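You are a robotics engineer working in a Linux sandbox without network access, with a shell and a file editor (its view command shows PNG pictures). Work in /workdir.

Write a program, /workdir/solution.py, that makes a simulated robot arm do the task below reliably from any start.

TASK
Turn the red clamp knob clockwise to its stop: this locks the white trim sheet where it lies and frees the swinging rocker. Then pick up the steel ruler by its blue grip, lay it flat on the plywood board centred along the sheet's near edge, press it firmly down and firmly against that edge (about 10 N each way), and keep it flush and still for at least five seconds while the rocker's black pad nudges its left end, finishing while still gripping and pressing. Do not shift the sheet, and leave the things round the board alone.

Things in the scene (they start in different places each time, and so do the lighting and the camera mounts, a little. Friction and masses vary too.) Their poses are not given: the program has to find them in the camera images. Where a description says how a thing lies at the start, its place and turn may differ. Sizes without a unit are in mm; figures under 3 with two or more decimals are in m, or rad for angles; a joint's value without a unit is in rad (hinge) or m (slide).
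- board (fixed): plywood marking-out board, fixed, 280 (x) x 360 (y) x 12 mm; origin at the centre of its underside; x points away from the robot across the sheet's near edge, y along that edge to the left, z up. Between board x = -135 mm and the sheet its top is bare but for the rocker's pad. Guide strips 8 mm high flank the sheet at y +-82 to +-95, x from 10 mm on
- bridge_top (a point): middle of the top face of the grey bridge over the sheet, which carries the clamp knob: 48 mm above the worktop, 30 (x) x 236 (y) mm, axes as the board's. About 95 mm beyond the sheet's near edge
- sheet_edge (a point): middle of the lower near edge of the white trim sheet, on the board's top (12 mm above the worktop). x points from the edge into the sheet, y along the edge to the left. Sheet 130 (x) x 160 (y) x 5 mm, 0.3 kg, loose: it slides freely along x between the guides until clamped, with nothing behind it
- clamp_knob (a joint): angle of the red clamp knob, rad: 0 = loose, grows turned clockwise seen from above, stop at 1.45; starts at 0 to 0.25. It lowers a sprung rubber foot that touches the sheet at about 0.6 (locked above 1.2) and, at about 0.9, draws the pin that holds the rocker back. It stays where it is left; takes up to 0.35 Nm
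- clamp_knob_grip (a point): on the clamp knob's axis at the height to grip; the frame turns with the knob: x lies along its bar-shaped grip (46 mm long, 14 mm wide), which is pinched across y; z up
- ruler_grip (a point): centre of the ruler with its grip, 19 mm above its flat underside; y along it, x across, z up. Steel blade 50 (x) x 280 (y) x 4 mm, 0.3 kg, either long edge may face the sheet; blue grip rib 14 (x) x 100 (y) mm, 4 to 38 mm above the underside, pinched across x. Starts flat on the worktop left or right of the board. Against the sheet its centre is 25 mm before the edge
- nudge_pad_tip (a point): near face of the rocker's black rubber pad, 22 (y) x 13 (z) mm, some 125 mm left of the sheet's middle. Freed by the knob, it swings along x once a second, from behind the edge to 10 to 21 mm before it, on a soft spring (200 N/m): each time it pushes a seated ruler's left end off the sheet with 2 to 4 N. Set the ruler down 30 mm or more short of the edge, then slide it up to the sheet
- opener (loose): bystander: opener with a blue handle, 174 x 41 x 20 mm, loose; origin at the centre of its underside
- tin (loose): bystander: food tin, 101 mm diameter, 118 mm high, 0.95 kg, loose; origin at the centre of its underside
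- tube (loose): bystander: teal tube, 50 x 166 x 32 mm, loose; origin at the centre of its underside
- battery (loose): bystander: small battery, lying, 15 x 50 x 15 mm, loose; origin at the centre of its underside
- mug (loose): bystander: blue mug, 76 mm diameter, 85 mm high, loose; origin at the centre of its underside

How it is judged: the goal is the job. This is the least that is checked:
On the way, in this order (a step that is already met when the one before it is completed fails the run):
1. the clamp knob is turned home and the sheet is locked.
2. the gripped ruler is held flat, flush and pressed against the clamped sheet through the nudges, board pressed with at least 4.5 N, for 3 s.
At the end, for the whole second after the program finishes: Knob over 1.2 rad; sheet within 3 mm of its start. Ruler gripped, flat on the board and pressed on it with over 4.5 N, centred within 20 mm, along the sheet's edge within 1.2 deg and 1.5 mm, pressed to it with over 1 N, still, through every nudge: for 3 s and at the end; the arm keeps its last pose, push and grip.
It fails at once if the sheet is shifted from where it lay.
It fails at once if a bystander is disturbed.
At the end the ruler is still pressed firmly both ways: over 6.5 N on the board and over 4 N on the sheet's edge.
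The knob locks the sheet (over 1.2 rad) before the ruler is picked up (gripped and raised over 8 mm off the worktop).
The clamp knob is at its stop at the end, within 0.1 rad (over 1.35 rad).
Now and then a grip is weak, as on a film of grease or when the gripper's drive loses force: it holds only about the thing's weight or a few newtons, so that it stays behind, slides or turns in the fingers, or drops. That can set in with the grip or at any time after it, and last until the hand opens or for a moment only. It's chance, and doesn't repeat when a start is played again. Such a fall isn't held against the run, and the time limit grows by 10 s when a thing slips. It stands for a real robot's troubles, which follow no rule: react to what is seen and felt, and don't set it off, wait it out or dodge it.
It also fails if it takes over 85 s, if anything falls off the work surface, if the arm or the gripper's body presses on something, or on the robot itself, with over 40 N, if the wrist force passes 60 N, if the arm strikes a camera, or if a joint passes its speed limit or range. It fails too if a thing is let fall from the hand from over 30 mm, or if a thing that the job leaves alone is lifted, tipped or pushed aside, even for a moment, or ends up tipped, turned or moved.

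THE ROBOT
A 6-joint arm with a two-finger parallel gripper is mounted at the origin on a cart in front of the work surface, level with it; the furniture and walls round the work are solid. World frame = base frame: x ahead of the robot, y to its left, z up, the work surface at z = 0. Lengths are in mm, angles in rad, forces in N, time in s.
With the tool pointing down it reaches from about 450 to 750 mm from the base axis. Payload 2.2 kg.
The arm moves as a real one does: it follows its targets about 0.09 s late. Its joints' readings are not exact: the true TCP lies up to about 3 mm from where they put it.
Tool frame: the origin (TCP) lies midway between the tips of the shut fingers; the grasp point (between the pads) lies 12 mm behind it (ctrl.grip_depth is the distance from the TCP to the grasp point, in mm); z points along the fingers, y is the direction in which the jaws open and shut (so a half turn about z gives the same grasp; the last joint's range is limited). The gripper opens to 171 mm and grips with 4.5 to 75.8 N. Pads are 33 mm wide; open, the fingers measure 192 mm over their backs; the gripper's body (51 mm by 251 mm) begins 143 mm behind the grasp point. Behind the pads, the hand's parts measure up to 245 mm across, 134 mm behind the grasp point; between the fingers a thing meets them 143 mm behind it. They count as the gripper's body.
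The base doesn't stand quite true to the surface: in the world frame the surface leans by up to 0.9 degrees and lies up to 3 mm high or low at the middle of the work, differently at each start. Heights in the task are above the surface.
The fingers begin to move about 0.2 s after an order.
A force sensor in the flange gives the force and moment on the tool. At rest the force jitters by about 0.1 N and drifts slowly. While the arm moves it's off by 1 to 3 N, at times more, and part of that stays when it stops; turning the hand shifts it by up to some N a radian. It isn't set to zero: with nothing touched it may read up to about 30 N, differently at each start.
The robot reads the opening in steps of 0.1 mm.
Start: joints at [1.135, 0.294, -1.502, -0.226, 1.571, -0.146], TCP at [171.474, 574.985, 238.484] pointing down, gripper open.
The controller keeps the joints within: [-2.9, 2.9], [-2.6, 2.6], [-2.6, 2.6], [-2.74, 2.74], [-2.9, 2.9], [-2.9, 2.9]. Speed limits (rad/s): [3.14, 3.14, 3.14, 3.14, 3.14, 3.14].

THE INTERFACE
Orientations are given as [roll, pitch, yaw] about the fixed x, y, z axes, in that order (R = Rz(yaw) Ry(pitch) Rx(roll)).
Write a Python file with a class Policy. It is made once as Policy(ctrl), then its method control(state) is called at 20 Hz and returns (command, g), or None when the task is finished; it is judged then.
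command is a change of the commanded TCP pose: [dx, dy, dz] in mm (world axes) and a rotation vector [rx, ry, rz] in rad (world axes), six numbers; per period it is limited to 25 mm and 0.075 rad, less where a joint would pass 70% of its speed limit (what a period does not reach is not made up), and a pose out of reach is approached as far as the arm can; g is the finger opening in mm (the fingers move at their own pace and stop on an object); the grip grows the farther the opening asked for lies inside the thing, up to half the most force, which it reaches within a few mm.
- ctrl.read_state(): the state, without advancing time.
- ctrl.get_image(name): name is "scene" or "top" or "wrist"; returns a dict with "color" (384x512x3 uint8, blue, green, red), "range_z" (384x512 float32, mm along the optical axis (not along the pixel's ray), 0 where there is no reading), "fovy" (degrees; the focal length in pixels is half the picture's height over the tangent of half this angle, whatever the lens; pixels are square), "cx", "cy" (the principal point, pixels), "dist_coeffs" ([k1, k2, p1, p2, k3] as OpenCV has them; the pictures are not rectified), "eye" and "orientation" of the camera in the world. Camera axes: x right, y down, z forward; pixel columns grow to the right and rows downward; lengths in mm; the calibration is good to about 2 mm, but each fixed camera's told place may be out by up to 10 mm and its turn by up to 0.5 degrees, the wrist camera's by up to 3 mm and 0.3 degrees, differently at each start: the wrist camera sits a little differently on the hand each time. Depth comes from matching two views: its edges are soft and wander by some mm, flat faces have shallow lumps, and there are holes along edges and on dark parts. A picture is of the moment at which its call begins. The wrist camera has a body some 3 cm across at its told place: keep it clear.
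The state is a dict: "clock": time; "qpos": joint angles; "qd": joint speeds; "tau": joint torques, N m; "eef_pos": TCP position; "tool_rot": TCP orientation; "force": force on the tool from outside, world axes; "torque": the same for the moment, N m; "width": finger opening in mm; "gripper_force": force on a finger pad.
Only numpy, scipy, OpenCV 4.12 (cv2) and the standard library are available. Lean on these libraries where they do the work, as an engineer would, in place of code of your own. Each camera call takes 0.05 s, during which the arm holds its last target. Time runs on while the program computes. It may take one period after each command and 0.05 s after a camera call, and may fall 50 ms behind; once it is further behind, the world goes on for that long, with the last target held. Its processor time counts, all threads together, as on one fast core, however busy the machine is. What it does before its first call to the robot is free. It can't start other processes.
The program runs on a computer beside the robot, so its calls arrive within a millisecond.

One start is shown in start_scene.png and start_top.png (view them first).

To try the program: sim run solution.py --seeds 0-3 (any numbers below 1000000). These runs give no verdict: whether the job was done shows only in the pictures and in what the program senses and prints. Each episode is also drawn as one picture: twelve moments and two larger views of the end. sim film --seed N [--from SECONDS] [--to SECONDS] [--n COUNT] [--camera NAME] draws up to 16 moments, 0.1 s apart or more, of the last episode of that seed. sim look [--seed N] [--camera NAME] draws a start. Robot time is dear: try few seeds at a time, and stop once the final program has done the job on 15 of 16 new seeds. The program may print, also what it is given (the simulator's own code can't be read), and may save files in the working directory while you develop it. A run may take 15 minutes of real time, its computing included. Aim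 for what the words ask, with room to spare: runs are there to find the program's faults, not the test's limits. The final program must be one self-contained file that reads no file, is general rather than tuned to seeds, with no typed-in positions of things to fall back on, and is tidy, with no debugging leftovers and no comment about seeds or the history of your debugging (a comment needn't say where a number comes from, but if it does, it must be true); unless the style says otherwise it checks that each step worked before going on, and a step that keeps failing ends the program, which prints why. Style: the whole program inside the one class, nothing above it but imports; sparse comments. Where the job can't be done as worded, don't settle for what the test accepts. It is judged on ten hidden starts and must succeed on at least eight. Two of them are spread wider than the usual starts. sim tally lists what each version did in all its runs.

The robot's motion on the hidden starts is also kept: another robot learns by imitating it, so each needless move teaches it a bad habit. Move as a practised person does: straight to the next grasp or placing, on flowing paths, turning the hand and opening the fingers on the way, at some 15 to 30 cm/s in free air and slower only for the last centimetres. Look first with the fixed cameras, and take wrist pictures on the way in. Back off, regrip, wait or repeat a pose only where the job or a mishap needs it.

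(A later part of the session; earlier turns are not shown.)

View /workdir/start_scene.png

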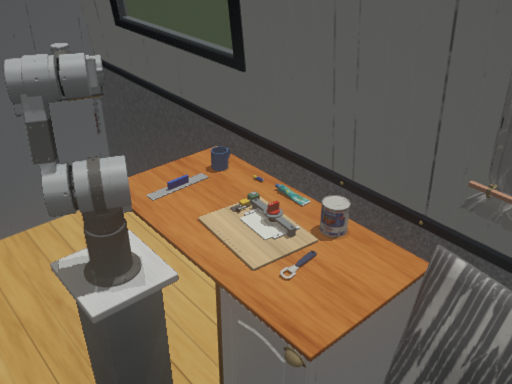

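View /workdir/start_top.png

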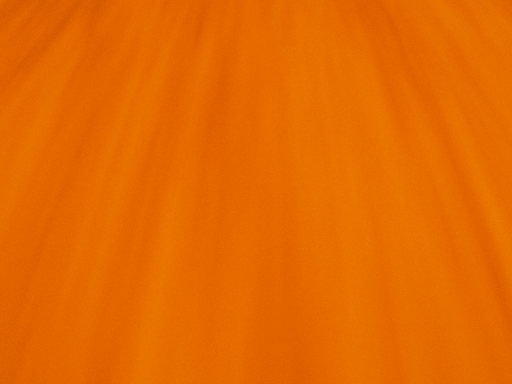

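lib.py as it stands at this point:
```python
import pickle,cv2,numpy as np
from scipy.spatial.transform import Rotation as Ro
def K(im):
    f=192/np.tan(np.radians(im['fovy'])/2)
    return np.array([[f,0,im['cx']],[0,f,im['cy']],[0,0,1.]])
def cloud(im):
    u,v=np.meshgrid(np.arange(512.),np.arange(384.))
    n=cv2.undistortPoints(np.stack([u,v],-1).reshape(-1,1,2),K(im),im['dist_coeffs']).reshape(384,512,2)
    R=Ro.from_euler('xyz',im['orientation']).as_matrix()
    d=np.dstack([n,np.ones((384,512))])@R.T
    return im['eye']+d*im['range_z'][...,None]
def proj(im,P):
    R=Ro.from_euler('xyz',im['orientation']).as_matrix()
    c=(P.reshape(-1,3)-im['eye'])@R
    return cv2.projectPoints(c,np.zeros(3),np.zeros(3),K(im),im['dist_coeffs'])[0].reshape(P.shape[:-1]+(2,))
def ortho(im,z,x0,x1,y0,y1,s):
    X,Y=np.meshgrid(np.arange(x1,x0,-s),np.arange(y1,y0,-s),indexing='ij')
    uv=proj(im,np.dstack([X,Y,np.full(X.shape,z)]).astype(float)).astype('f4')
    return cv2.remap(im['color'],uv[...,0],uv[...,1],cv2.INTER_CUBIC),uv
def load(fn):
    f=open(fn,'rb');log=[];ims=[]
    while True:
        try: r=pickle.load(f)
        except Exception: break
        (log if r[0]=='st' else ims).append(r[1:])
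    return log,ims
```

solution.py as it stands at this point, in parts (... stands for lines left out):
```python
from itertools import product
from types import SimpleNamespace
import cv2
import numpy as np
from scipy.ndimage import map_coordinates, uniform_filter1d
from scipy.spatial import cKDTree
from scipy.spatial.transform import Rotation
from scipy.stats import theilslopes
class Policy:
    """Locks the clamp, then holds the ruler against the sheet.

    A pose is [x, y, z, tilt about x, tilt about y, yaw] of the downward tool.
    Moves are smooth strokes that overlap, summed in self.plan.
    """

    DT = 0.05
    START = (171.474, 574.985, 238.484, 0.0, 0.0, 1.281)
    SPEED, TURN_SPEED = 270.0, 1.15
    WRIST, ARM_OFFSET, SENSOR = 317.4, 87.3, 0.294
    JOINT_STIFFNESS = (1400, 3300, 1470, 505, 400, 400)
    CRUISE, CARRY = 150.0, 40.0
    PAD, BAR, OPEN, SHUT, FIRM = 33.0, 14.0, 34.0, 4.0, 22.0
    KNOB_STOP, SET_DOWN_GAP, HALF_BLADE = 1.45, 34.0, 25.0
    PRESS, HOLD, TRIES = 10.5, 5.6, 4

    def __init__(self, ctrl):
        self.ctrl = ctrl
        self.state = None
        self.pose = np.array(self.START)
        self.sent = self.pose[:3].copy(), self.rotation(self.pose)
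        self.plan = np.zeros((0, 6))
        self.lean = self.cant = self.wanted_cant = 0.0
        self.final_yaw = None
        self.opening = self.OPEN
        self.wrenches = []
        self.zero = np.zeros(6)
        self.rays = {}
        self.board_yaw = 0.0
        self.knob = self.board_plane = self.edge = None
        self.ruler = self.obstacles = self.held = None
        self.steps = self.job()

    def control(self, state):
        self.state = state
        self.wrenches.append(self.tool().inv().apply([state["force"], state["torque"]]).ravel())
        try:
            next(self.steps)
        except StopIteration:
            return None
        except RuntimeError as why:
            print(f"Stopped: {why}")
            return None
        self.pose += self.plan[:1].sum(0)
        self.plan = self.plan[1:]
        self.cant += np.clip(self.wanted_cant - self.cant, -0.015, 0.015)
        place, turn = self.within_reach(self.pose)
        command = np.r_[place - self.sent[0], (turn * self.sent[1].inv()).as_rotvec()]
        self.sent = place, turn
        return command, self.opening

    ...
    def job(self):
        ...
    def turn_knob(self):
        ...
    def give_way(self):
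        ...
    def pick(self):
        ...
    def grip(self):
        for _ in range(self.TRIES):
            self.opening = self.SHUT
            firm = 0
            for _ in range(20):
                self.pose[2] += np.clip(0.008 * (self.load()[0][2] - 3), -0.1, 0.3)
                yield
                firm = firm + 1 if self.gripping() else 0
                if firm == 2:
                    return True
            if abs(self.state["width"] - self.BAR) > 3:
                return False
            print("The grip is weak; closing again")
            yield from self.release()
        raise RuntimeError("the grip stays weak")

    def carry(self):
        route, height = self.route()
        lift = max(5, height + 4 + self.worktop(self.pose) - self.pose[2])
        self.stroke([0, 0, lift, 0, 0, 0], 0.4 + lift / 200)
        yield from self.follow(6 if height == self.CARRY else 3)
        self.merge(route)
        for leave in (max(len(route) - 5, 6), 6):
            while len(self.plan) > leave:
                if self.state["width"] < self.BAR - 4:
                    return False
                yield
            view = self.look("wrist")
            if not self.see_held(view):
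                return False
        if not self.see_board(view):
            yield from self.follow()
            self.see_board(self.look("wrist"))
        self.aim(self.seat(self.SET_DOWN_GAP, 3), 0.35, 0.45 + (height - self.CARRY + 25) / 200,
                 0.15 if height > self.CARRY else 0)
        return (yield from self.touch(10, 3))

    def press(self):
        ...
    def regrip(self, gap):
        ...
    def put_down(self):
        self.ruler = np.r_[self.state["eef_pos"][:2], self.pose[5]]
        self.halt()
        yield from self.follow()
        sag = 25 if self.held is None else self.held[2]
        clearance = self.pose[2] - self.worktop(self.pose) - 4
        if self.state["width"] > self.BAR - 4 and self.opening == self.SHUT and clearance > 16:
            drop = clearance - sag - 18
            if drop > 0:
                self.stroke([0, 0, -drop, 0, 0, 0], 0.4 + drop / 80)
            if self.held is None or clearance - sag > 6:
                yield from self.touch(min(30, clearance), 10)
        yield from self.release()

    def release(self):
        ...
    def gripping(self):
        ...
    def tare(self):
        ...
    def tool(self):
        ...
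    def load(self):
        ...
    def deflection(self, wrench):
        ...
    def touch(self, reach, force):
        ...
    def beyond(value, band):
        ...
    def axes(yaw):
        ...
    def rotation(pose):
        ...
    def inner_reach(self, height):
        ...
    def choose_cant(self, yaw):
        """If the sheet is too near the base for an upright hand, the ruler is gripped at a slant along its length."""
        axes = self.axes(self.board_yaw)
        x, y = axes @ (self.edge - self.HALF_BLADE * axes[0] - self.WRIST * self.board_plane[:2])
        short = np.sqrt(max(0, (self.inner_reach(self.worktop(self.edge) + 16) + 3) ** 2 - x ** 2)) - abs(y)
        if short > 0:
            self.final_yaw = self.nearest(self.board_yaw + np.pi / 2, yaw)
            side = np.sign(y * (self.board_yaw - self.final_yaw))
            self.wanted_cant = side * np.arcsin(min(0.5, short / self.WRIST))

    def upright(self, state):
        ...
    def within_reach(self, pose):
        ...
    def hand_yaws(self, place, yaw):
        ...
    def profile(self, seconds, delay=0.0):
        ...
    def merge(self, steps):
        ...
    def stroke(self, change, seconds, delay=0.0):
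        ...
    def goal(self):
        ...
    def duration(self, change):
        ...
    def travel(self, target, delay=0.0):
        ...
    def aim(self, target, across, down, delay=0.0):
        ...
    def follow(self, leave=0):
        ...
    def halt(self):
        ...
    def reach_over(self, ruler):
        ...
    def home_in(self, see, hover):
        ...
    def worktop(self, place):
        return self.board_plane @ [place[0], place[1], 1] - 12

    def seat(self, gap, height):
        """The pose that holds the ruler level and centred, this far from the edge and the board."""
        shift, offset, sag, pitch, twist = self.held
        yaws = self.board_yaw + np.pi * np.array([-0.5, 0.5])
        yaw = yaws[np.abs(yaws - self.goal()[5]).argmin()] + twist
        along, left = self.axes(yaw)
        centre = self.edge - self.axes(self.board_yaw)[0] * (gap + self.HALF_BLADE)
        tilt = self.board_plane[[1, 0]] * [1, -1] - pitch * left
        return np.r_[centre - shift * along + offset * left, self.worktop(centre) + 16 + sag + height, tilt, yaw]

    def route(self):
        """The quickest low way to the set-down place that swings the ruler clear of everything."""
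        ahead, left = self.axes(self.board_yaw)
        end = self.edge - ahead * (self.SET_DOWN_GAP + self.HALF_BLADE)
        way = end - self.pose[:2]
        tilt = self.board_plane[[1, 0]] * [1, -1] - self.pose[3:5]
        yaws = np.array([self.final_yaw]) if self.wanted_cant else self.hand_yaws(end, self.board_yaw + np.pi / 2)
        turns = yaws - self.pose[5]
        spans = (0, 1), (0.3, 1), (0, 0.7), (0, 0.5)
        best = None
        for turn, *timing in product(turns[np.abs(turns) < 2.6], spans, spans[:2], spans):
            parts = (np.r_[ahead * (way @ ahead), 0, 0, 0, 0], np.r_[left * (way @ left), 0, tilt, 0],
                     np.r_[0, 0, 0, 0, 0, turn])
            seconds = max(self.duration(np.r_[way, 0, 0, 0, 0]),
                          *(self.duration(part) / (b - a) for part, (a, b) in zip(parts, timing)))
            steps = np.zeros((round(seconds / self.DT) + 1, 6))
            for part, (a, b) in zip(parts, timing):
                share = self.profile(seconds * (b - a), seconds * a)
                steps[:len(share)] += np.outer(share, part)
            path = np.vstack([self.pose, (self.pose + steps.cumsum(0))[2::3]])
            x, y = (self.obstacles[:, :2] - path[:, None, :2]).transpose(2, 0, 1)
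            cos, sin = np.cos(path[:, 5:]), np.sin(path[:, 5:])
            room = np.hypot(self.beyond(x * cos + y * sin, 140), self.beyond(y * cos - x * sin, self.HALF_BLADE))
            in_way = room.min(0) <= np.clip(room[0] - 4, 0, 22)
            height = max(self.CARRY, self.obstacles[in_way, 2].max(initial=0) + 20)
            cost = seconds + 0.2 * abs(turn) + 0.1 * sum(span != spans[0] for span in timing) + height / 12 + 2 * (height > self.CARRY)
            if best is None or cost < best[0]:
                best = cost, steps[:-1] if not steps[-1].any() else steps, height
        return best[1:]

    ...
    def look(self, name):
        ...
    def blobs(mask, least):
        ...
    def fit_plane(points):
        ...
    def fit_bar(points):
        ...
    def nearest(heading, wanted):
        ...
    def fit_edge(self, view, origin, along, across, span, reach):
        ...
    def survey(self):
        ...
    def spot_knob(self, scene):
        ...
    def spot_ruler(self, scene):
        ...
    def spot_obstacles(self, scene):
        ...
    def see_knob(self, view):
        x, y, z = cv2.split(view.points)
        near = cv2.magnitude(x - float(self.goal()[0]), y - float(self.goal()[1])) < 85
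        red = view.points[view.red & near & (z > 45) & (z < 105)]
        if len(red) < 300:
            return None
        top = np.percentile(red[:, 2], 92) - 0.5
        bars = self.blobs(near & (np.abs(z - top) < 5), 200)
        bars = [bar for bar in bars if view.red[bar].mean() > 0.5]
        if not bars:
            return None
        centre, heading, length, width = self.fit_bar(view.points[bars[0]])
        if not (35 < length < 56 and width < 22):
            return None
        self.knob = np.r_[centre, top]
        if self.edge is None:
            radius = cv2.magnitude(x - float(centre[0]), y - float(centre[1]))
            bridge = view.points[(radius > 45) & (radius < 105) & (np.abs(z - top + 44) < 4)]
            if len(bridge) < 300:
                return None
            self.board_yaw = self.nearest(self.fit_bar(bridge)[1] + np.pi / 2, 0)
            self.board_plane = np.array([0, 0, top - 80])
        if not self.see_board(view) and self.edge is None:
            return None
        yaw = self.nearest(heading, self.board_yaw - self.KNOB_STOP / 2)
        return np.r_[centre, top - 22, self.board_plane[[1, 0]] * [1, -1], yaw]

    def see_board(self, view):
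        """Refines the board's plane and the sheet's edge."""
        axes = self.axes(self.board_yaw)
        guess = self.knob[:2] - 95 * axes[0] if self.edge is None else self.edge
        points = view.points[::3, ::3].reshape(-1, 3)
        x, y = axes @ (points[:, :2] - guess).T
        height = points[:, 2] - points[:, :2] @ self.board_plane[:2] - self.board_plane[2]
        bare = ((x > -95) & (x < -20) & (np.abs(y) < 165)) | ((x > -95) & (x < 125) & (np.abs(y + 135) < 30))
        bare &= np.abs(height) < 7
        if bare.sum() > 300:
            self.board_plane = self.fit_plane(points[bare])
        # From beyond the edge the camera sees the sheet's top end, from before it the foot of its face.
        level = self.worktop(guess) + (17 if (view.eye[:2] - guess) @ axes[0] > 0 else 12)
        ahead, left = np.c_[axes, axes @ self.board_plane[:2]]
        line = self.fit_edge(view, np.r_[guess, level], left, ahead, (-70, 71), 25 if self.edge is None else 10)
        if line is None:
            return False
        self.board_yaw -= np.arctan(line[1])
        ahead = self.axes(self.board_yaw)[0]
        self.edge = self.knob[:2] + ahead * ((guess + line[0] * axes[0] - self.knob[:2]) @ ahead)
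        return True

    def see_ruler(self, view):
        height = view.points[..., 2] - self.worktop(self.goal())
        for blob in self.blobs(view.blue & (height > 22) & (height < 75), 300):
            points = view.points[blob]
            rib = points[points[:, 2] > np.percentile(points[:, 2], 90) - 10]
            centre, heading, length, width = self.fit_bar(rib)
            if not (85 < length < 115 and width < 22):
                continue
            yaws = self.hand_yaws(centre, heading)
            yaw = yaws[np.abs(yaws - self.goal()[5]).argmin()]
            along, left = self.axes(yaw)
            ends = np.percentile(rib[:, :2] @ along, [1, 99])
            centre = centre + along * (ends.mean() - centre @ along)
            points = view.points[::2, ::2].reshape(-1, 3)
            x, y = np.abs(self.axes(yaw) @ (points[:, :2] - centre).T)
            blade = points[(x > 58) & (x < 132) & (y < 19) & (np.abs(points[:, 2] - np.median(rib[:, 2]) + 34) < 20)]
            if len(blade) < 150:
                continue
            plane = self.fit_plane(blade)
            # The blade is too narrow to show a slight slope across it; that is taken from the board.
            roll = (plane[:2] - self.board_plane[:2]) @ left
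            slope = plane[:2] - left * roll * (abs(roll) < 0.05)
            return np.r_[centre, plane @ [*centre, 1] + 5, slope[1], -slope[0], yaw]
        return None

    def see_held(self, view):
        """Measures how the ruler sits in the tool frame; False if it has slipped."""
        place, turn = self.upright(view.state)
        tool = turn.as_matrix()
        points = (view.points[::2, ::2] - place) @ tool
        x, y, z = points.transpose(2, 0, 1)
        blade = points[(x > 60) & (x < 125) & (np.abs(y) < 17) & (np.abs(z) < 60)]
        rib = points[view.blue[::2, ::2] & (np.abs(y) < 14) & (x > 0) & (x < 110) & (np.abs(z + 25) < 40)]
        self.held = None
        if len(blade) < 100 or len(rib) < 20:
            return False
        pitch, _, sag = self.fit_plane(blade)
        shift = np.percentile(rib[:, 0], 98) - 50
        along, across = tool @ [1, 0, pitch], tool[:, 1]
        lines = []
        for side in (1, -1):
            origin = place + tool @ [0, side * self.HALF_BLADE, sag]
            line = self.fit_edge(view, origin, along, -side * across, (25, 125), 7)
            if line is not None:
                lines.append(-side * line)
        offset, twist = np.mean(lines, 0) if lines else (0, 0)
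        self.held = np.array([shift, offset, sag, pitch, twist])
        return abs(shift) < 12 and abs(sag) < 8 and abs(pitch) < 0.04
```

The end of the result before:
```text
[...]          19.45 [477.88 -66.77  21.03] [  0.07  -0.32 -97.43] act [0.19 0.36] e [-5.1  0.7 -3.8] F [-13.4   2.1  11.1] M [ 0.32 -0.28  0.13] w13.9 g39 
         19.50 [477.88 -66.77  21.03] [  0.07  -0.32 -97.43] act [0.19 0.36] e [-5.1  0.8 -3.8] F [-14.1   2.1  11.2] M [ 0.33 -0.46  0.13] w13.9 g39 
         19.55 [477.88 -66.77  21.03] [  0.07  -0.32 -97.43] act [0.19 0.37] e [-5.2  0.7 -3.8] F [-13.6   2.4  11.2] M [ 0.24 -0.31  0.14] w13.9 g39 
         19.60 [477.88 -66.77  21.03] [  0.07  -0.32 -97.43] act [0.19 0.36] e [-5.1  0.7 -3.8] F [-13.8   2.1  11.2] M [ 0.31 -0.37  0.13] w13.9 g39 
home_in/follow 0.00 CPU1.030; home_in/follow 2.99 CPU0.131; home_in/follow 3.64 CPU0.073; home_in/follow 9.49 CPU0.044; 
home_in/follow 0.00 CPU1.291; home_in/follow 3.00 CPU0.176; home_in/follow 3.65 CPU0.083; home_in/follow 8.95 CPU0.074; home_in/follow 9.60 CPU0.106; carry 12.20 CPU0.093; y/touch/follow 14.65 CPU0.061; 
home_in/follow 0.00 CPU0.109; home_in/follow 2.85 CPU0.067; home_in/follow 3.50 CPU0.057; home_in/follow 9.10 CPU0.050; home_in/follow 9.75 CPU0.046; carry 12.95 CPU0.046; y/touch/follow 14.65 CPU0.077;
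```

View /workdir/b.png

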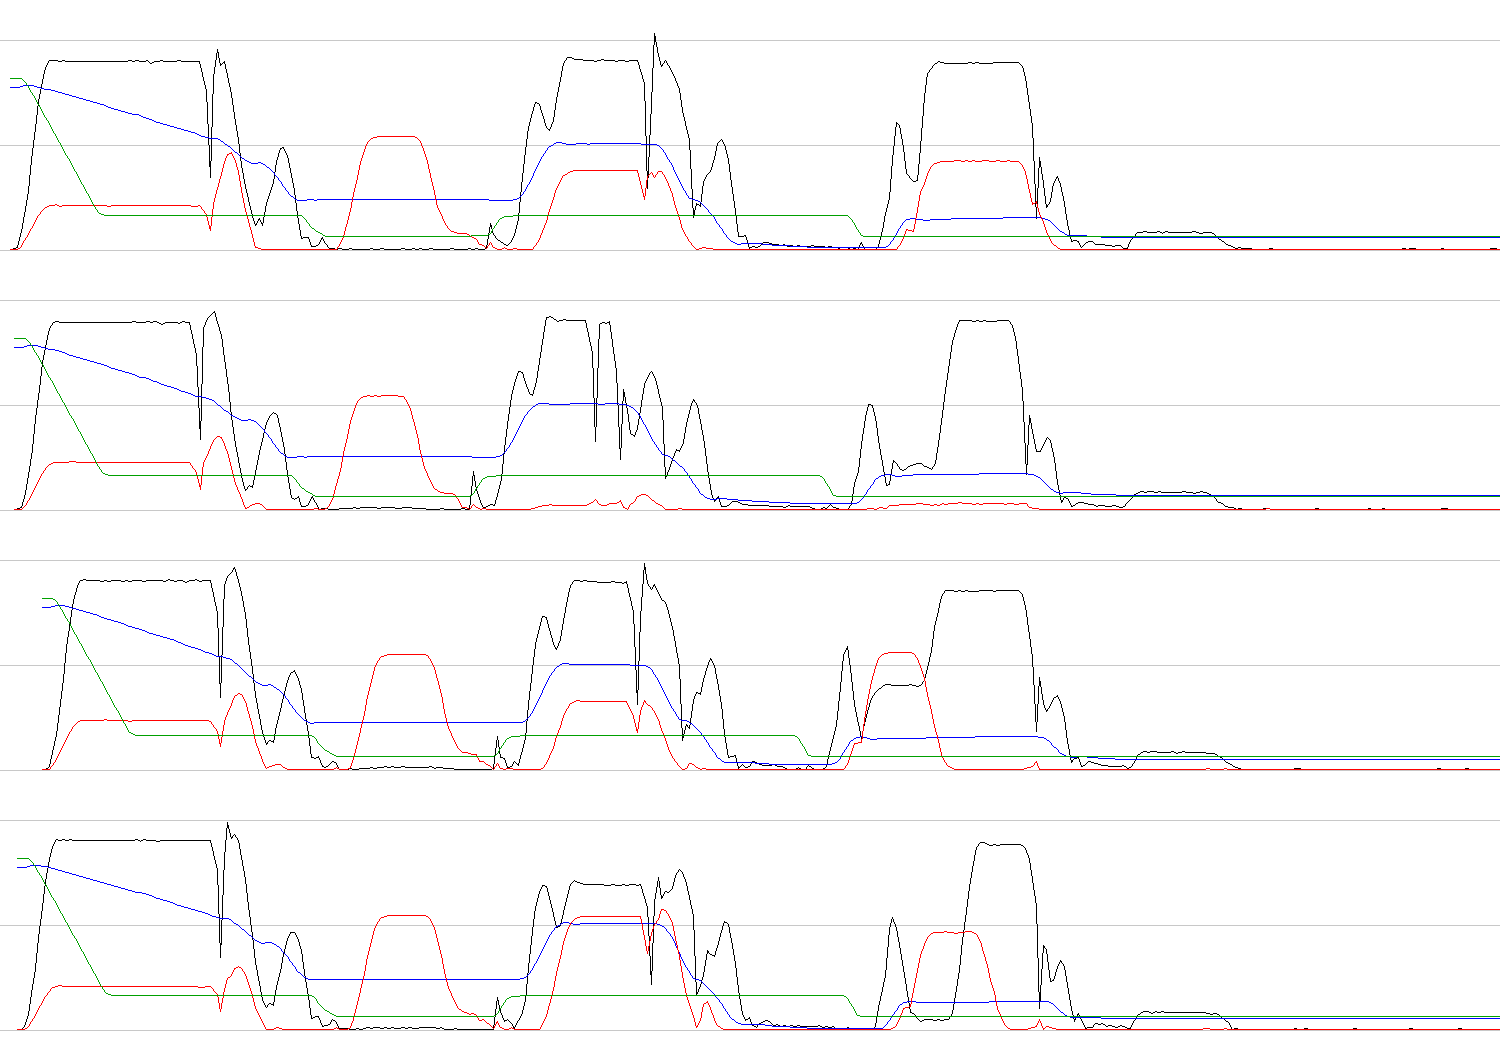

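```bash
cd /workdir; python3 - <<'E'
s=open('solution.py').read()
def rep(a,b,n=1):
    global s
    assert s.count(a)>=1,a
    s=s.replace(a,b)
def between(a,b,new):
    global s
    i=s.index(a);j=s.index(b,i);s=s[:i]+new+s[j:]
between("    DT = 0.05","    def control",'''    DT = 0.05
    START = (171.474, 574.985, 238.484, 0.0, 0.0, 1.281)
    WRIST, ARM_OFFSET, PAD = 317.4, 87.3, 33.0
    SENSOR = 0.294  # m behind the TCP
    JOINT_STIFFNESS = (1400, 3300, 1470, 505, 400, 400)  # N m/rad
    BOARD, SHEET, BRIDGE, KNOB_TOP, KNOB_STOP = 12.0, 5.0, 48.0, 92.0, 1.45
    BLADE, HALF_BLADE, BAR = 4.0, 25.0, 14.0
    SPEED, TURN_SPEED = 270.0, 1.15
    CRUISE, CARRY, SET_DOWN_GAP = 150.0, 40.0, 34.0
    OPEN, SHUT, FIRM = 34.0, 4.0, 30.0
    PRESS, HOLD, TRIES = 10.5, 5.6, 4

    def __init__(self, ctrl):
        cv2.setNumThreads(1)
        self.ctrl = ctrl
        self.state = None
        self.pose = np.array(self.START)
        self.sent = self.pose[:3].copy(), self.rotation(self.pose)
        self.plan = np.zeros((0, 6))
        self.lean = self.cant = self.wanted_cant = 0.0
        self.opening = self.OPEN
        self.wrenches = []
        self.zero = np.zeros(6)
        self.rays = {}
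        self.board_yaw = 0.0
        self.knob = self.board_plane = self.edge = None
        self.ruler = self.obstacles = self.held = self.final_yaw = None
        self.steps = self.job()

''')
between("            firm = 0\n","            if abs(self.state[\"width\"] - self.BAR) > 3:",'''            closed = 0
            for _ in range(20):
                self.pose[2] += np.clip(0.008 * (self.load()[0][2] - 3), -0.1, 0.3)
                yield
                closed += self.state["width"] < self.BAR + 1
                if closed == 3:
                    break
            if self.gripping():
                return True
''')
rep("height + 4 + self.worktop","height + self.BLADE + self.worktop")
rep("self.worktop(self.pose) - 4\n","self.worktop(self.pose) - self.BLADE\n")
rep("self.worktop(self.edge) + 16)","self.worktop(self.edge) + self.BOARD + self.BLADE)")
rep("place[1], 1] - 12","place[1], 1] - self.BOARD")
rep("        return np.r_[centre - shift * along + offset * left, self.worktop(centre) + 16 + sag + height, tilt, yaw]",
"        level = self.worktop(centre) + self.BOARD + self.BLADE + sag + height\n        return np.r_[centre - shift * along + offset * left, level, tilt, yaw]")
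rep("(np.abs(z - top + 44) < 4)]","(np.abs(z - base - self.BRIDGE) < 4)]")
rep("        if self.edge is None:\n            radius","        if self.edge is None:\n            base = top - self.KNOB_TOP\n            radius")
rep("top - 80]","base + self.BOARD]")
rep("self.worktop(guess) + (17 if (view.eye[:2] - guess) @ axes[0] > 0 else 12)","self.worktop(guess) + self.BOARD + self.SHEET * ((view.eye[:2] - guess) @ axes[0] > 0)")
rep('''            points = view.points[::2, ::2].reshape(-1, 3)
            x, y = np.abs''','''            points = view.points[::2, ::2][view.warm[::2, ::2] < 0.13]
            x, y = np.abs''')
rep("abs(sag) < 8","abs(sag) < 6")
rep("best = cost, steps[:-1] if not steps[-1].any() else steps, height","best = cost, steps, height")
open('solution.py','w').write(s)
E
cat solution.py; awk 'length>120{print FILENAME": "FNR}' solution.py
```

```bash
cd /workdir; cat > m.py <<'E'
from lib import *
import glob
from solution import Policy
import solution
class C:
    def read_state(s): return s.st
    def get_image(s,n): return s.im
orig=solution.theilslopes
rec=[]
def th(f,u,method):
    r=orig(f,u,method=method);e=abs(r[1]+r[0]*u-f);rec.append(f'{(e<1).sum()}/{len(u)}');return r
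solution.theilslopes=th
for fn in sorted(glob.glob('logs/*.pkl')):
    log,ims=load(fn);c=C();p=Policy(c);rec.clear();out=[]
    ts=np.array([l[1]['clock'] for l in log])
    for t,n,st,im in ims[2:-1]:
        c.st,c.im=st,im;v=p.look('wrist');i=np.searchsorted(ts,st['clock'])
        p.pose=log[min(i+13,len(log)-1)][2].copy()
        if st['clock']<5: r=p.see_knob(v);out.append('K' if r is not None else 'k')
        elif st['width']>25: r=p.see_ruler(v);out.append('R' if r is not None else 'r')
        else:
            r=p.see_held(v);out.append('H' if r else 'h')
            if np.linalg.norm(st['eef_pos'][:2]-p.edge)<110: out.append('B' if p.see_board(v) else 'b')
    ply=v.warm[abs(v.points[...,2]-p.board_plane[2]-v.points[...,:2]@p.board_plane[:2])<2]
    print(fn,''.join(out),' '.join(rec),'ply warm',np.percentile(ply,[10,50]).round(3))
E
python3 m.py
```

```text
from itertools import product
from types import SimpleNamespace

import cv2
import numpy as np
from scipy.ndimage import map_coordinates, uniform_filter1d
from scipy.spatial import cKDTree
from scipy.spatial.transform import Rotation
from scipy.stats import theilslopes


class Policy:
    """Locks the clamp, then holds the ruler against the sheet.

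    A pose is [x, y, z, tilt about x, tilt about y, yaw] of the downward tool.
    Moves are smooth strokes that overlap, summed in self.plan.
    """

    DT = 0.05
    START = (171.474, 574.985, 238.484, 0.0, 0.0, 1.281)
    WRIST, ARM_OFFSET, PAD = 317.4, 87.3, 33.0
    SENSOR = 0.294  # m behind the TCP
    JOINT_STIFFNESS = (1400, 3300, 1470, 505, 400, 400)  # N m/rad
    BOARD, SHEET, BRIDGE, KNOB_TOP, KNOB_STOP = 12.0, 5.0, 48.0, 92.0, 1.45
    BLADE, HALF_BLADE, BAR = 4.0, 25.0, 14.0
    SPEED, TURN_SPEED = 270.0, 1.15
    CRUISE, CARRY, SET_DOWN_GAP = 150.0, 40.0, 34.0
    OPEN, SHUT, FIRM = 34.0, 4.0, 30.0
    PRESS, HOLD, TRIES = 10.5, 5.6, 4

    def __init__(self, ctrl):
        cv2.setNumThreads(1)
        self.ctrl = ctrl
        self.state = None
        self.pose = np.array(self.START)
        self.sent = self.pose[:3].copy(), self.rotation(self.pose)
        self.plan = np.zeros((0, 6))
        self.lean = self.cant = self.wanted_cant = 0.0
        self.opening = self.OPEN
        self.wrenches = []
        self.zero = np.zeros(6)
        self.rays = {}
        self.board_yaw = 0.0
        self.knob = self.board_plane = self.edge = None
        self.ruler = self.obstacles = self.held = self.final_yaw = None
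        self.steps = self.job()

    def control(self, state):
        self.state = state
        self.wrenches.append(self.tool().inv().apply([state["force"], state["torque"]]).ravel())
        try:
            next(self.steps)
        except StopIteration:
            return None
        except RuntimeError as why:
            print(f"Stopped: {why}")
            return None
        self.pose += self.plan[:1].sum(0)
        self.plan = self.plan[1:]
        self.cant += np.clip(self.wanted_cant - self.cant, -0.015, 0.015)
        place, turn = self.within_reach(self.pose)
        command = np.r_[place - self.sent[0], (turn * self.sent[1].inv()).as_rotvec()]
        self.sent = place, turn
        return command, self.opening

    # The job

    def job(self):
        self.look("wrist")  # builds this camera's ray table before the arm moves
        scene = self.survey()
        knob = self.spot_knob(scene)
        self.travel([*knob, self.CRUISE, 0, 0, 0])
        if not (yield from self.home_in(self.see_knob, 50)):
            raise RuntimeError("the wrist camera does not find the knob")
        self.tare()
        for _ in range(self.TRIES):
            if (yield from self.turn_knob()):
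                break
            print("The knob is not at its stop; gripping it again")
            self.halt()
            yield from self.follow()
            lag = np.clip((self.state["width"] - self.BAR) / self.PAD, 0, 0.5)
            self.stroke([0, 0, 0, 0, 0, lag], 0.5)
            yield from self.release()
        else:
            raise RuntimeError("the knob does not reach its stop")
        yield from self.release()

        scene.points[..., :2] += self.knob[:2] - knob
        self.ruler = self.spot_ruler(scene)
        self.obstacles = self.spot_obstacles(scene)
        for _ in range(self.TRIES + 1):
            if (yield from self.pick()) and (yield from self.carry()) and (yield from self.press()):
                return
            print("The ruler is not held as it should be; taking it again")
            yield from self.put_down()
        raise RuntimeError("the ruler keeps slipping")

    def turn_knob(self):
        while self.opening > self.SHUT:
            self.opening = max(self.SHUT, self.opening - (6 if self.opening > 24 else 2))
            yield from self.give_way()
        for _ in range(12):
            yield from self.give_way()
            if self.gripping():
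                break
        else:
            return False
        stop = self.board_yaw - self.KNOB_STOP
        turn = min(0, stop + 0.06 - self.pose[5])
        self.stroke([0, 0, 0, 0, 0, turn], 0.5 - turn / self.TURN_SPEED)
        while self.pose[5] > stop - 0.2 and self.state["width"] < self.BAR + 3:
            if self.load()[1][2] > 0.6 and self.state["tool_rot"][2] < stop + 0.08:
                self.plan = self.plan[:0]
                self.pose[5] = self.state["tool_rot"][2]
                return True
            if len(self.plan) < 4:
                self.pose[5] -= 0.008
            yield from self.give_way()
        return False

    def give_way(self):
        # The moment shows a side load better than the force, whose zero shifts as the hand turns.
        torque = self.load()[1]
        side = np.array([-torque[1], torque[0]]) / self.SENSOR
        self.pose[:2] += np.clip(0.025 * self.beyond(side, 1.0), -0.5, 0.5)
        yield

    def pick(self):
        self.reach_over(self.ruler)
        if not (yield from self.home_in(self.see_ruler, 55)):
            self.ruler = self.spot_ruler(self.survey())
            self.reach_over(self.ruler)
            if not (yield from self.home_in(self.see_ruler, 55)):
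                raise RuntimeError("the wrist camera does not find the ruler")
        # With the fingertips seated on the blade, pressing does not rely on the pads' friction.
        if not (yield from self.touch(12, 3)):
            return False
        return (yield from self.grip())

    def grip(self):
        for _ in range(self.TRIES):
            self.opening = self.SHUT
            closed = 0
            for _ in range(20):
                self.pose[2] += np.clip(0.008 * (self.load()[0][2] - 3), -0.1, 0.3)
                yield
                closed += self.state["width"] < self.BAR + 1
                if closed == 3:
                    break
            if self.gripping():
                return True
            if abs(self.state["width"] - self.BAR) > 3:
                return False
            print("The grip is weak; closing again")
            yield from self.release()
        raise RuntimeError("the grip stays weak")

    def carry(self):
        route, height = self.route()
        lift = max(5, height + self.BLADE + self.worktop(self.pose) - self.pose[2])
        self.stroke([0, 0, lift, 0, 0, 0], 0.4 + lift / 200)
        yield from self.follow(6 if height == self.CARRY else 3)
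        self.merge(route)
        for leave in (max(len(route) - 5, 6), 6):
            while len(self.plan) > leave:
                if self.state["width"] < self.BAR - 4:
                    return False
                yield
            view = self.look("wrist")
            if not self.see_held(view):
                return False
        if not self.see_board(view):
            yield from self.follow()
            self.see_board(self.look("wrist"))
        self.aim(self.seat(self.SET_DOWN_GAP, 3), 0.35, 0.45 + (height - self.CARRY + 25) / 200,
                 0.15 if height > self.CARRY else 0)
        return (yield from self.touch(10, 3))

    def press(self):
        axes = self.axes(self.board_yaw)
        ahead, left = np.c_[axes, axes @ self.board_plane[:2]]
        up = np.cross(ahead, left)
        flush = self.seat(0, 0)
        drags, loads, friction, speed, seated, since = [], [], 0.35, 0.0, False, None
        deadline = self.state["clock"] + 30
        while self.state["clock"] < deadline:
            gap = (flush[:3] - self.state["eef_pos"]) @ ahead
            if not self.gripping():
                if self.state["width"] < self.BAR - 4 or not (yield from self.regrip(gap)):
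                    return False
                loads, speed, seated, since = [], 0.0, False, None
                continue
            if gap < -5:
                raise RuntimeError("the ruler meets no firm edge")
            force, torque = self.load()
            moment = torque - np.cross(self.tool().apply([0, 0, self.SENSOR]), force)
            down, push = force @ up, -force @ ahead

            # The board's friction, felt before the pad is in reach, comes on top of the edge's share.
            if 21 < gap < self.SET_DOWN_GAP - 3 and down > 4:
                drags.append(push / down)
                friction = np.clip(np.median(drags), 0.15, 0.7)
            on_edge = push - friction * min(down, self.PRESS)
            seated = seated or (gap < 1.5 and on_edge > 3) or (gap < 5 and push - friction * down > 7)
            loads = loads[-5:] + [(down, on_edge)]
            miss = np.abs(np.mean(loads, 0) - self.PRESS).max()
            firm = seated and len(loads) == 6 and gap < 4 and miss < (2.5 if since else 1.2)
            since = (since or self.state["clock"]) if firm else None
            if since and self.state["clock"] - since > self.HOLD:
                if self.lean > 0.015:
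                    raise RuntimeError("the sheet is too near the base for the ruler to lie flat")
                print("Holding with {:.1f} N on the board and {:.1f} N on the edge".format(*np.mean(loads, 0)))
                return True

            # The push waits for the downward load, so that the ruler cannot ride up the edge.
            error = np.array([down - self.PRESS, on_edge - self.PRESS * np.clip((down - 3) / 5, 0, 1)])
            if since:
                error = 0.3 * self.beyond(error, 0.7)
            excess = np.r_[error[0] * up - seated * error[1] * ahead, 0, 0, 0]
            if not since:
                excess[:3] += self.beyond(force @ left, 1) * left
                excess[3:] = self.beyond(moment @ ahead, 0.3) * ahead + seated * self.beyond(moment[2], 0.15) * up
                if seated or not self.lean:
                    roll = (self.upright(self.state)[1] * self.rotation(flush).inv()).as_rotvec() @ left
                    self.pose[3:5] -= 0.12 * (roll - self.lean) * left[:2]
            self.pose += 0.13 * self.deflection(excess)
            if not seated:
                speed = min(speed + 6, 25, max(2.5, 3.5 * gap)) if push < 16 else 0
                self.pose[:3] += speed * self.DT * ahead
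            yield
        raise RuntimeError("the ruler does not settle against the sheet")

    def regrip(self, gap):
        print("The grip is weak; closing again")
        zero = self.zero
        self.stroke(self.seat(max(gap, 0) + 2, 2) - self.pose, 0.4)
        yield from self.release()
        gripped = (yield from self.touch(12, 3)) and (yield from self.grip())
        self.zero = zero
        return gripped

    def put_down(self):
        self.ruler = np.r_[self.state["eef_pos"][:2], self.pose[5]]
        self.halt()
        yield from self.follow()
        sag = 25 if self.held is None else self.held[2]
        clearance = self.pose[2] - self.worktop(self.pose) - self.BLADE
        if self.state["width"] > self.BAR - 4 and self.opening == self.SHUT and clearance > 16:
            drop = clearance - sag - 18
            if drop > 0:
                self.stroke([0, 0, -drop, 0, 0, 0], 0.4 + drop / 80)
            if self.held is None or clearance - sag > 6:
                yield from self.touch(min(30, clearance), 10)
        yield from self.release()

    def release(self):
        self.opening = self.OPEN
        for _ in range(30):
            yield
            if self.state["width"] > self.OPEN - 6 and self.state["gripper_force"] < 8:
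                return
        raise RuntimeError("the fingers do not open")

    def gripping(self):
        return abs(self.state["width"] - self.BAR) < 2 and self.state["gripper_force"] > self.FIRM

    # Feeling

    def tare(self):
        self.zero = np.median(self.wrenches[-7:], 0)

    def tool(self):
        return Rotation.from_euler("xyz", self.state["tool_rot"])

    def load(self):
        return self.tool().apply((self.wrenches[-1] - self.zero).reshape(2, 3))

    def deflection(self, wrench):
        """How far the joint servos and the contact give, as a change of pose, under a load at the TCP."""
        q, tip, up = self.state["qpos"], self.state["eef_pos"], np.array([0, 0, 1])
        out, side = np.c_[self.axes(q[0]), [0, 0]]
        fingers = self.tool().apply(up)
        shoulder = 319 * up
        elbow = shoulder + 314.7 * (np.sin(q[1]) * out + np.cos(q[1]) * up)
        wrist = elbow + 287.2 * (np.sin(q[1] - q[2]) * out + np.cos(q[1] - q[2]) * up)
        joints = np.array([up, side, side, side, out, fingers])
        levers = tip - [shoulder, shoulder, elbow, wrist, tip - self.WRIST * fingers, tip]
        screws = np.c_[np.cross(joints, levers) / 1000, joints]
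        give = (screws @ wrench / self.JOINT_STIFFNESS) @ screws
        return np.r_[1000 * give[:3] + 0.025 * wrench[:3], give[3:]]

    def touch(self, reach, force):
        yield from self.follow(1)
        first = len(self.wrenches) - 6
        for step in range(int(reach / 0.25)):
            if step < 10:
                self.zero = np.median(self.wrenches[first:-2], 0)
            if self.load()[0][2] > force:
                self.plan = self.plan[:0]
                self.pose[2] += 0.25
                return True
            self.pose[2] -= 0.25
            yield
        return False

    @staticmethod
    def beyond(value, band):
        return value - np.clip(value, -band, band)

    # Moving

    @staticmethod
    def axes(yaw):
        return np.array([[np.cos(yaw), np.sin(yaw)], [-np.sin(yaw), np.cos(yaw)]])

    @staticmethod
    def rotation(pose):
        return Rotation.from_rotvec([pose[3], pose[4], 0]) * Rotation.from_euler("xz", [np.pi, pose[5]])

    def inner_reach(self, height):
        return np.hypot(222.5 + np.sqrt(max(0, 165 ** 2 - (height - 2) ** 2)), self.ARM_OFFSET)

    def choose_cant(self, yaw):
        """If the sheet is too near the base for an upright hand, the ruler is gripped at a slant along its length."""
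        axes = self.axes(self.board_yaw)
        x, y = axes @ (self.edge - self.HALF_BLADE * axes[0] - self.WRIST * self.board_plane[:2])
        short = np.sqrt(max(0, (self.inner_reach(self.worktop(self.edge) + self.BOARD + self.BLADE) + 3) ** 2 - x ** 2)) - abs(y)
        if short > 0:
            self.final_yaw = self.nearest(self.board_yaw + np.pi / 2, yaw)
            side = np.sign(y * (self.board_yaw - self.final_yaw))
            self.wanted_cant = side * np.arcsin(min(0.5, short / self.WRIST))

    def upright(self, state):
        """The measured place and turn of the tool with its cant taken out."""
        turn = Rotation.from_euler("xyz", state["tool_rot"]) * Rotation.from_euler("y", -self.cant)
        return state["eef_pos"] - [0, 0, self.PAD / 2 * abs(self.cant)], turn

    def within_reach(self, pose):
        # Close to the base the elbow runs out, so the hand leans outward over the ruler's far edge.
        place = pose[:3] + [0, 0, self.PAD / 2 * abs(self.cant)]
        turn = self.rotation(pose) * Rotation.from_euler("y", self.cant)
        wrist = (place - turn.apply([0, 0, self.WRIST]))[:2]
< truncated lines 344-418 >
...from self.follow(4)
        return True

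    def worktop(self, place):
        return self.board_plane @ [place[0], place[1], 1] - self.BOARD

    def seat(self, gap, height):
        """The pose that holds the ruler level and centred, this far from the edge and the board."""
        shift, offset, sag, pitch, twist = self.held
        yaws = self.board_yaw + np.pi * np.array([-0.5, 0.5])
        yaw = yaws[np.abs(yaws - self.goal()[5]).argmin()] + twist
        along, left = self.axes(yaw)
        centre = self.edge - self.axes(self.board_yaw)[0] * (gap + self.HALF_BLADE)
        tilt = self.board_plane[[1, 0]] * [1, -1] - pitch * left
        level = self.worktop(centre) + self.BOARD + self.BLADE + sag + height
        return np.r_[centre - shift * along + offset * left, level, tilt, yaw]

    def route(self):
        """The quickest low way to the set-down place that swings the ruler clear of everything."""
        ahead, left = self.axes(self.board_yaw)
        end = self.edge - ahead * (self.SET_DOWN_GAP + self.HALF_BLADE)
        way = end - self.pose[:2]
        tilt = self.board_plane[[1, 0]] * [1, -1] - self.pose[3:5]
        yaws = np.array([self.final_yaw]) if self.wanted_cant else self.hand_yaws(end, self.board_yaw + np.pi / 2)
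        turns = yaws - self.pose[5]
        spans = (0, 1), (0.3, 1), (0, 0.7), (0, 0.5)
        best = None
        for turn, *timing in product(turns[np.abs(turns) < 2.6], spans, spans[:2], spans):
            parts = (np.r_[ahead * (way @ ahead), 0, 0, 0, 0], np.r_[left * (way @ left), 0, tilt, 0],
                     np.r_[0, 0, 0, 0, 0, turn])
            seconds = max(self.duration(np.r_[way, 0, 0, 0, 0]),
                          *(self.duration(part) / (b - a) for part, (a, b) in zip(parts, timing)))
            steps = np.zeros((round(seconds / self.DT) + 1, 6))
            for part, (a, b) in zip(parts, timing):
                share = self.profile(seconds * (b - a), seconds * a)
                steps[:len(share)] += np.outer(share, part)
            path = np.vstack([self.pose, (self.pose + steps.cumsum(0))[2::3]])
            x, y = (self.obstacles[:, :2] - path[:, None, :2]).transpose(2, 0, 1)
            cos, sin = np.cos(path[:, 5:]), np.sin(path[:, 5:])
            room = np.hypot(self.beyond(x * cos + y * sin, 140), self.beyond(y * cos - x * sin, self.HALF_BLADE))
            in_way = room.min(0) <= np.clip(room[0] - 4, 0, 22)
            height = max(self.CARRY, self.obstacles[in_way, 2].max(initial=0) + 20)
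            cost = seconds + 0.2 * abs(turn) + 0.1 * sum(span != spans[0] for span in timing) + height / 12 + 2 * (height > self.CARRY)
            if best is None or cost < best[0]:
                best = cost, steps, height
        return best[1:]

    # Seeing

    def look(self, name):
        state = self.ctrl.read_state()
        image = self.ctrl.get_image(name)
        depth = image["range_z"]
        rows, columns = depth.shape
        focal = rows / 2 / np.tan(np.radians(image["fovy"]) / 2)
        lens = np.array([[focal, 0, image["cx"]], [0, focal, image["cy"]], [0, 0, 1]]), np.array(image["dist_coeffs"])
        if name not in self.rays:
            pixels = np.dstack(np.meshgrid(np.arange(columns), np.arange(rows))).astype(np.float32)
            flat = cv2.undistortPoints(pixels.reshape(-1, 1, 2), *lens).reshape(rows, columns, 2)
            self.rays[name] = np.dstack([flat, np.ones_like(depth)])
        turn, eye = Rotation.from_euler("xyz", image["orientation"]).as_matrix(), np.array(image["eye"])
        points = cv2.transform(self.rays[name] * np.where(depth > 0, depth, np.nan)[..., None], np.c_[turn, eye])
        b, g, r = cv2.split(image["color"].astype(np.float32))
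        total = b + g + r + 1
        return SimpleNamespace(points=points, warm=(r - b) / total, lens=lens, turn=turn, eye=eye, state=state,
                               red=(r - 2 * g + b > 0.17 * total) & (r > b),
                               blue=b - np.maximum(r, g) > 0.05 * total)

    @staticmethod
    def blobs(mask, least):
        count, labels, stats, _ = cv2.connectedComponentsWithStats(mask.astype(np.uint8))
        return [labels == i for i in 1 + np.argsort(-stats[1:count, 4]) if stats[i, 4] >= least]

    @staticmethod
    def fit_plane(points):
        terms, keep = np.c_[points[:, :2], np.ones(len(points))], slice(None)
        for _ in range(4):
            plane = np.linalg.lstsq(terms[keep], points[keep, 2], rcond=None)[0]
            error = np.abs(terms @ plane - points[:, 2])
            keep = error <= 3 * np.median(error)
        return plane

    @staticmethod
    def fit_bar(points):
        """Centre, heading, length and width of a filled rectangle of points."""
        spread, directions = np.linalg.eigh(np.cov(points[:, :2].T))
        width, length = np.sqrt(12 * np.abs(spread))
        return points[:, :2].mean(0), np.arctan2(directions[1, 1], directions[0, 1]), length, width

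    @staticmethod
    def nearest(heading, wanted):
        return wanted + (heading - wanted + np.pi / 2) % np.pi - np.pi / 2

    def fit_edge(self, view, origin, along, across, span, reach):
        """Offset and slope of the line where wood gives way to a grey face in the direction across."""
        u, v = np.arange(*span, 2.0), np.arange(-reach - 4, reach + 4.1, 0.5)
        grid = origin + u[:, None, None] * along + v[:, None] * across
        local = ((grid - view.eye) @ view.turn).reshape(-1, 3)
        pixels = cv2.projectPoints(local, np.zeros(3), np.zeros(3), *view.lens)[0].reshape(len(u), len(v), 2)
        where = pixels[..., 1], pixels[..., 0]
        warm = uniform_filter1d(np.nan_to_num(map_coordinates(view.warm, where, order=1)), 5, axis=1)
        hidden = map_coordinates(view.points[..., 2], where, order=0, cval=1e3) > grid[..., 2] + 12
        hidden = uniform_filter1d(hidden.astype(float), 13, axis=1) > 0.01
        step = np.where(hidden[:, 3:-3], 0, warm[:, :-6] - warm[:, 6:])
        peak = step.max(1)
        good = peak > max(0.035, 0.5 * np.percentile(peak, 85))
        if good.sum() < 15:
            return None
        weight = (step - 0.6 * peak[:, None]).clip(0) * (np.abs(v[3:-3] - v[3 + step.argmax(1), None]) < 3)
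        u, found = u[good], weight[good] @ v[3:-3] / weight[good].sum(1)
        slope, offset = theilslopes(found, u, method="joint")[:2]
        close = np.abs(offset + slope * u - found) < 1
        return np.polyfit(u[close], found[close], 1)[::-1] if close.sum() >= 15 else None

    def survey(self):
        """The scene camera's points over the worktop, with z as the height above it."""
        scene = self.look("scene")
        x, y, z = scene.points.transpose(2, 0, 1)
        over = (x > 200) & (x < 780) & (np.abs(y) < 700)
        plane = self.fit_plane(scene.points[over & (np.abs(z) < 40) & (scene.warm > 0.2)][::4])
        z -= plane[0] * x + plane[1] * y + plane[2]
        scene.points[~(over & (z > -15) & (z < 135))] = np.nan
        return scene

    def spot_knob(self, scene):
        height = scene.points[..., 2]
        taller = scene.points[height > 106][:, :2]
        for blob in self.blobs(scene.red & (height > 45), 20):
            centre = np.median(scene.points[blob][:, :2], 0)
            if (np.linalg.norm(taller - centre, axis=1) < 65).sum() < 25:
                away = centre - scene.eye[:2]
                return centre + 8 * away / np.linalg.norm(away)
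        raise RuntimeError("the scene camera does not find the knob")

    def spot_ruler(self, scene):
        height = scene.points[..., 2]
        blue = scene.blue & (height > 20) & (height < 58)
        blue[blue] = cKDTree(scene.points[height > 66][:, :2]).query(scene.points[blue][:, :2])[0] > 18
        grey = (np.abs(scene.warm) < 0.09) & ~scene.blue & (height < 14)
        steel = scene.points[grey][:, :2]
        best = 2500, None
        for blob in self.blobs(blue, 10):
            rib = scene.points[blob][:, :2]
            centre = np.median(rib, 0)
            for heading in np.arange(0, np.pi, 0.06):
                along, across = np.abs(self.axes(heading) @ (steel - centre).T)
                blade = steel[(across < 28) & (along < 150)]
                if len(rib) * len(blade) > best[0]:
                    best = len(rib) * len(blade), np.r_[centre, self.fit_bar(np.vstack([blade, rib]))[1]]
        if best[1] is not None:
            return best[1]
        # The grip may be hidden behind something tall; a stretch of blade still leads there.
        for blob in self.blobs(grey & (height < 10), 50):
            centre, heading = self.fit_bar(scene.points[blob])[:2]
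            if np.linalg.norm(centre - self.edge) > 150:
                return np.r_[centre, heading]
        raise RuntimeError("the scene camera does not find the ruler")

    def spot_obstacles(self, scene):
        """Points [x, y, height] of whatever stands high enough to meet the carried ruler."""
        solid = cv2.morphologyEx((scene.points[..., 2] > 26).astype(np.uint8), cv2.MORPH_OPEN, np.ones((2, 2)))
        points = scene.points[(solid > 0) & (scene.points[..., 2] > 26)]
        along, across = np.abs(self.axes(self.ruler[2]) @ (points[:, :2] - self.ruler[:2]).T)
        points = points[(along > 85) | (across > 30) | (points[:, 2] > 52)]
        points = points[np.argsort(-points[:, 2])]
        points = points[np.unique((points[:, :2] / 12).round(), axis=0, return_index=True)[1]]
        fixture = [(0, y) for y in range(-95, 180, 15)] + [(x, 175) for x in range(15, 150, 15)]
        return np.vstack([points, np.c_[self.edge + fixture @ self.axes(self.board_yaw), np.full(len(fixture), 40)]])

    def see_knob(self, view):
        x, y, z = cv2.split(view.points)
        near = cv2.magnitude(x - float(self.goal()[0]), y - float(self.goal()[1])) < 85
        red = view.points[view.red & near & (z > 45) & (z < 105)]
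        if len(red) < 300:
            return None
        top = np.percentile(red[:, 2], 92) - 0.5
        bars = self.blobs(near & (np.abs(z - top) < 5), 200)
        bars = [bar for bar in bars if view.red[bar].mean() > 0.5]
        if not bars:
            return None
        centre, heading, length, width = self.fit_bar(view.points[bars[0]])
        if not (35 < length < 56 and width < 22):
            return None
        self.knob = np.r_[centre, top]
        if self.edge is None:
            base = top - self.KNOB_TOP
            radius = cv2.magnitude(x - float(centre[0]), y - float(centre[1]))
            bridge = view.points[(radius > 45) & (radius < 105) & (np.abs(z - base - self.BRIDGE) < 4)]
            if len(bridge) < 300:
                return None
            self.board_yaw = self.nearest(self.fit_bar(bridge)[1] + np.pi / 2, 0)
            self.board_plane = np.array([0, 0, base + self.BOARD])
        if not self.see_board(view) and self.edge is None:
            return None
        yaw = self.nearest(heading, self.board_yaw - self.KNOB_STOP / 2)
        return np.r_[centre, top - 22, self.board_plane[[1, 0]] * [1, -1], yaw]

    def see_board(self, view):
        """Refines the board's plane and the sheet's edge."""
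        axes = self.axes(self.board_yaw)
        guess = self.knob[:2] - 95 * axes[0] if self.edge is None else self.edge
        points = view.points[::3, ::3].reshape(-1, 3)
        x, y = axes @ (points[:, :2] - guess).T
        height = points[:, 2] - points[:, :2] @ self.board_plane[:2] - self.board_plane[2]
        bare = ((x > -95) & (x < -20) & (np.abs(y) < 165)) | ((x > -95) & (x < 125) & (np.abs(y + 135) < 30))
        bare &= np.abs(height) < 7
        if bare.sum() > 300:
            self.board_plane = self.fit_plane(points[bare])
        # From beyond the edge the camera sees the sheet's top end, from before it the foot of its face.
        level = self.worktop(guess) + self.BOARD + self.SHEET * ((view.eye[:2] - guess) @ axes[0] > 0)
        ahead, left = np.c_[axes, axes @ self.board_plane[:2]]
        line = self.fit_edge(view, np.r_[guess, level], left, ahead, (-70, 71), 25 if self.edge is None else 10)
        if line is None:
            return False
        self.board_yaw -= np.arctan(line[1])
        ahead = self.axes(self.board_yaw)[0]
        self.edge = self.knob[:2] + ahead * ((guess + line[0] * axes[0] - self.knob[:2]) @ ahead)
        return True

    def see_ruler(self, view):
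        height = view.points[..., 2] - self.worktop(self.goal())
        for blob in self.blobs(view.blue & (height > 22) & (height < 75), 300):
            points = view.points[blob]
            rib = points[points[:, 2] > np.percentile(points[:, 2], 90) - 10]
            centre, heading, length, width = self.fit_bar(rib)
            if not (85 < length < 115 and width < 22):
                continue
            yaws = self.hand_yaws(centre, heading)
            yaw = yaws[np.abs(yaws - self.goal()[5]).argmin()]
            along, left = self.axes(yaw)
            ends = np.percentile(rib[:, :2] @ along, [1, 99])
            centre = centre + along * (ends.mean() - centre @ along)
            points = view.points[::2, ::2][view.warm[::2, ::2] < 0.13]
            x, y = np.abs(self.axes(yaw) @ (points[:, :2] - centre).T)
            blade = points[(x > 58) & (x < 132) & (y < 19) & (np.abs(points[:, 2] - np.median(rib[:, 2]) + 34) < 20)]
            if len(blade) < 150:
                continue
            plane = self.fit_plane(blade)
            # The blade is too narrow to show a slight slope across it; that is taken from the board.
            roll = (plane[:2] - self.board_plane[:2]) @ left
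            slope = plane[:2] - left * roll * (abs(roll) < 0.05)
            return np.r_[centre, plane @ [*centre, 1] + 5, slope[1], -slope[0], yaw]
        return None

    def see_held(self, view):
        """Measures how the ruler sits in the tool frame; False if it has slipped."""
        place, turn = self.upright(view.state)
        tool = turn.as_matrix()
        points = (view.points[::2, ::2] - place) @ tool
        x, y, z = points.transpose(2, 0, 1)
        blade = points[(x > 60) & (x < 125) & (np.abs(y) < 17) & (np.abs(z) < 60)]
        rib = points[view.blue[::2, ::2] & (np.abs(y) < 14) & (x > 0) & (x < 110) & (np.abs(z + 25) < 40)]
        self.held = None
        if len(blade) < 100 or len(rib) < 20:
            return False
        pitch, _, sag = self.fit_plane(blade)
        shift = np.percentile(rib[:, 0], 98) - 50
        along, across = tool @ [1, 0, pitch], tool[:, 1]
        lines = []
        for side in (1, -1):
            origin = place + tool @ [0, side * self.HALF_BLADE, sag]
            line = self.fit_edge(view, origin, along, -side * across, (25, 125), 7)
            if line is not None:
                lines.append(-side * line)
        offset, twist = np.mean(lines, 0) if lines else (0, 0)
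        self.held = np.array([shift, offset, sag, pitch, twist])
        return abs(shift) < 12 and abs(sag) < 6 and abs(pitch) < 0.04
solution.py: 328
solution.py: 460
```

```text
logs/000.pkl KKRRHHB 62/64 31/32 50/50 50/50 50/50 50/50 71/71 ply warm [0.096 0.102]
logs/069.pkl KKRRHHB 55/55 31/31 50/50 50/50 50/50 50/50 67/68 ply warm [0.099 0.106]
logs/1473.pkl KKrRRHHB 57/57 33/33 50/50 50/50 50/50 50/50 61/61 ply warm [0.094 0.104]
logs/150.pkl KKRRhhrRRhhB 56/57 28/28 50/50 50/50 50/50 50/50 50/50 50/50 71/71 ply warm [0.067 0.097]
logs/173.pkl KKRRHHB 50/52 39/41 50/50 50/50 50/50 50/50 60/60 ply warm [0.082 0.102]
logs/2205.pkl KKRRHHB 60/60 28/28 50/50 50/50 50/50 50/50 43/43 ply warm [0.099 0.112]
logs/2441.pkl KKRRHHB 54/54 29/30 50/50 50/50 50/50 50/50 67/69 ply warm [0.102 0.113]
logs/2800.pkl KKRRHHB 54/54 28/28 50/50 49/49 50/50 50/50 71/71 ply warm [0.106 0.113]
logs/2944.pkl KKRRHHB 54/55 35/35 50/50 50/50 50/50 50/50 45/45 ply warm [0.065 0.092]
logs/3347.pkl KKRRHHB 59/59 33/34 50/50 50/50 50/50 50/50 71/71 ply warm [0.089 0.1  ]
logs/4197.pkl KKRRHHB 56/56 36/36 50/50 50/50 50/50 50/50 69/69 ply warm [0.1   0.106]
logs/5765.pkl KKRRHHB 57/58 28/28 50/50 50/50 50/50 50/50 65/66 ply warm [0.099 0.104]
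logs/7216.pkl KKRRHHB 61/61 37/37 50/50 50/50 50/50 50/50 71/71 ply warm [0.099 0.105]
logs/7235.pkl KKrRRHrRRHHB 59/61 34/35 50/50 50/50 50/50 50/50 50/50 50/50 71/71 ply warm [0.082 0.109]
logs/8350.pkl KKrRRHHB 46/47 37/38 50/50 50/50 50/50 50/50 71/71 ply warm [0.066 0.082]
logs/9179.pkl KKRRHHB 60/61 31/32 50/50 50/50 50/50 50/50 71/71 ply warm [0.086 0.105]
```

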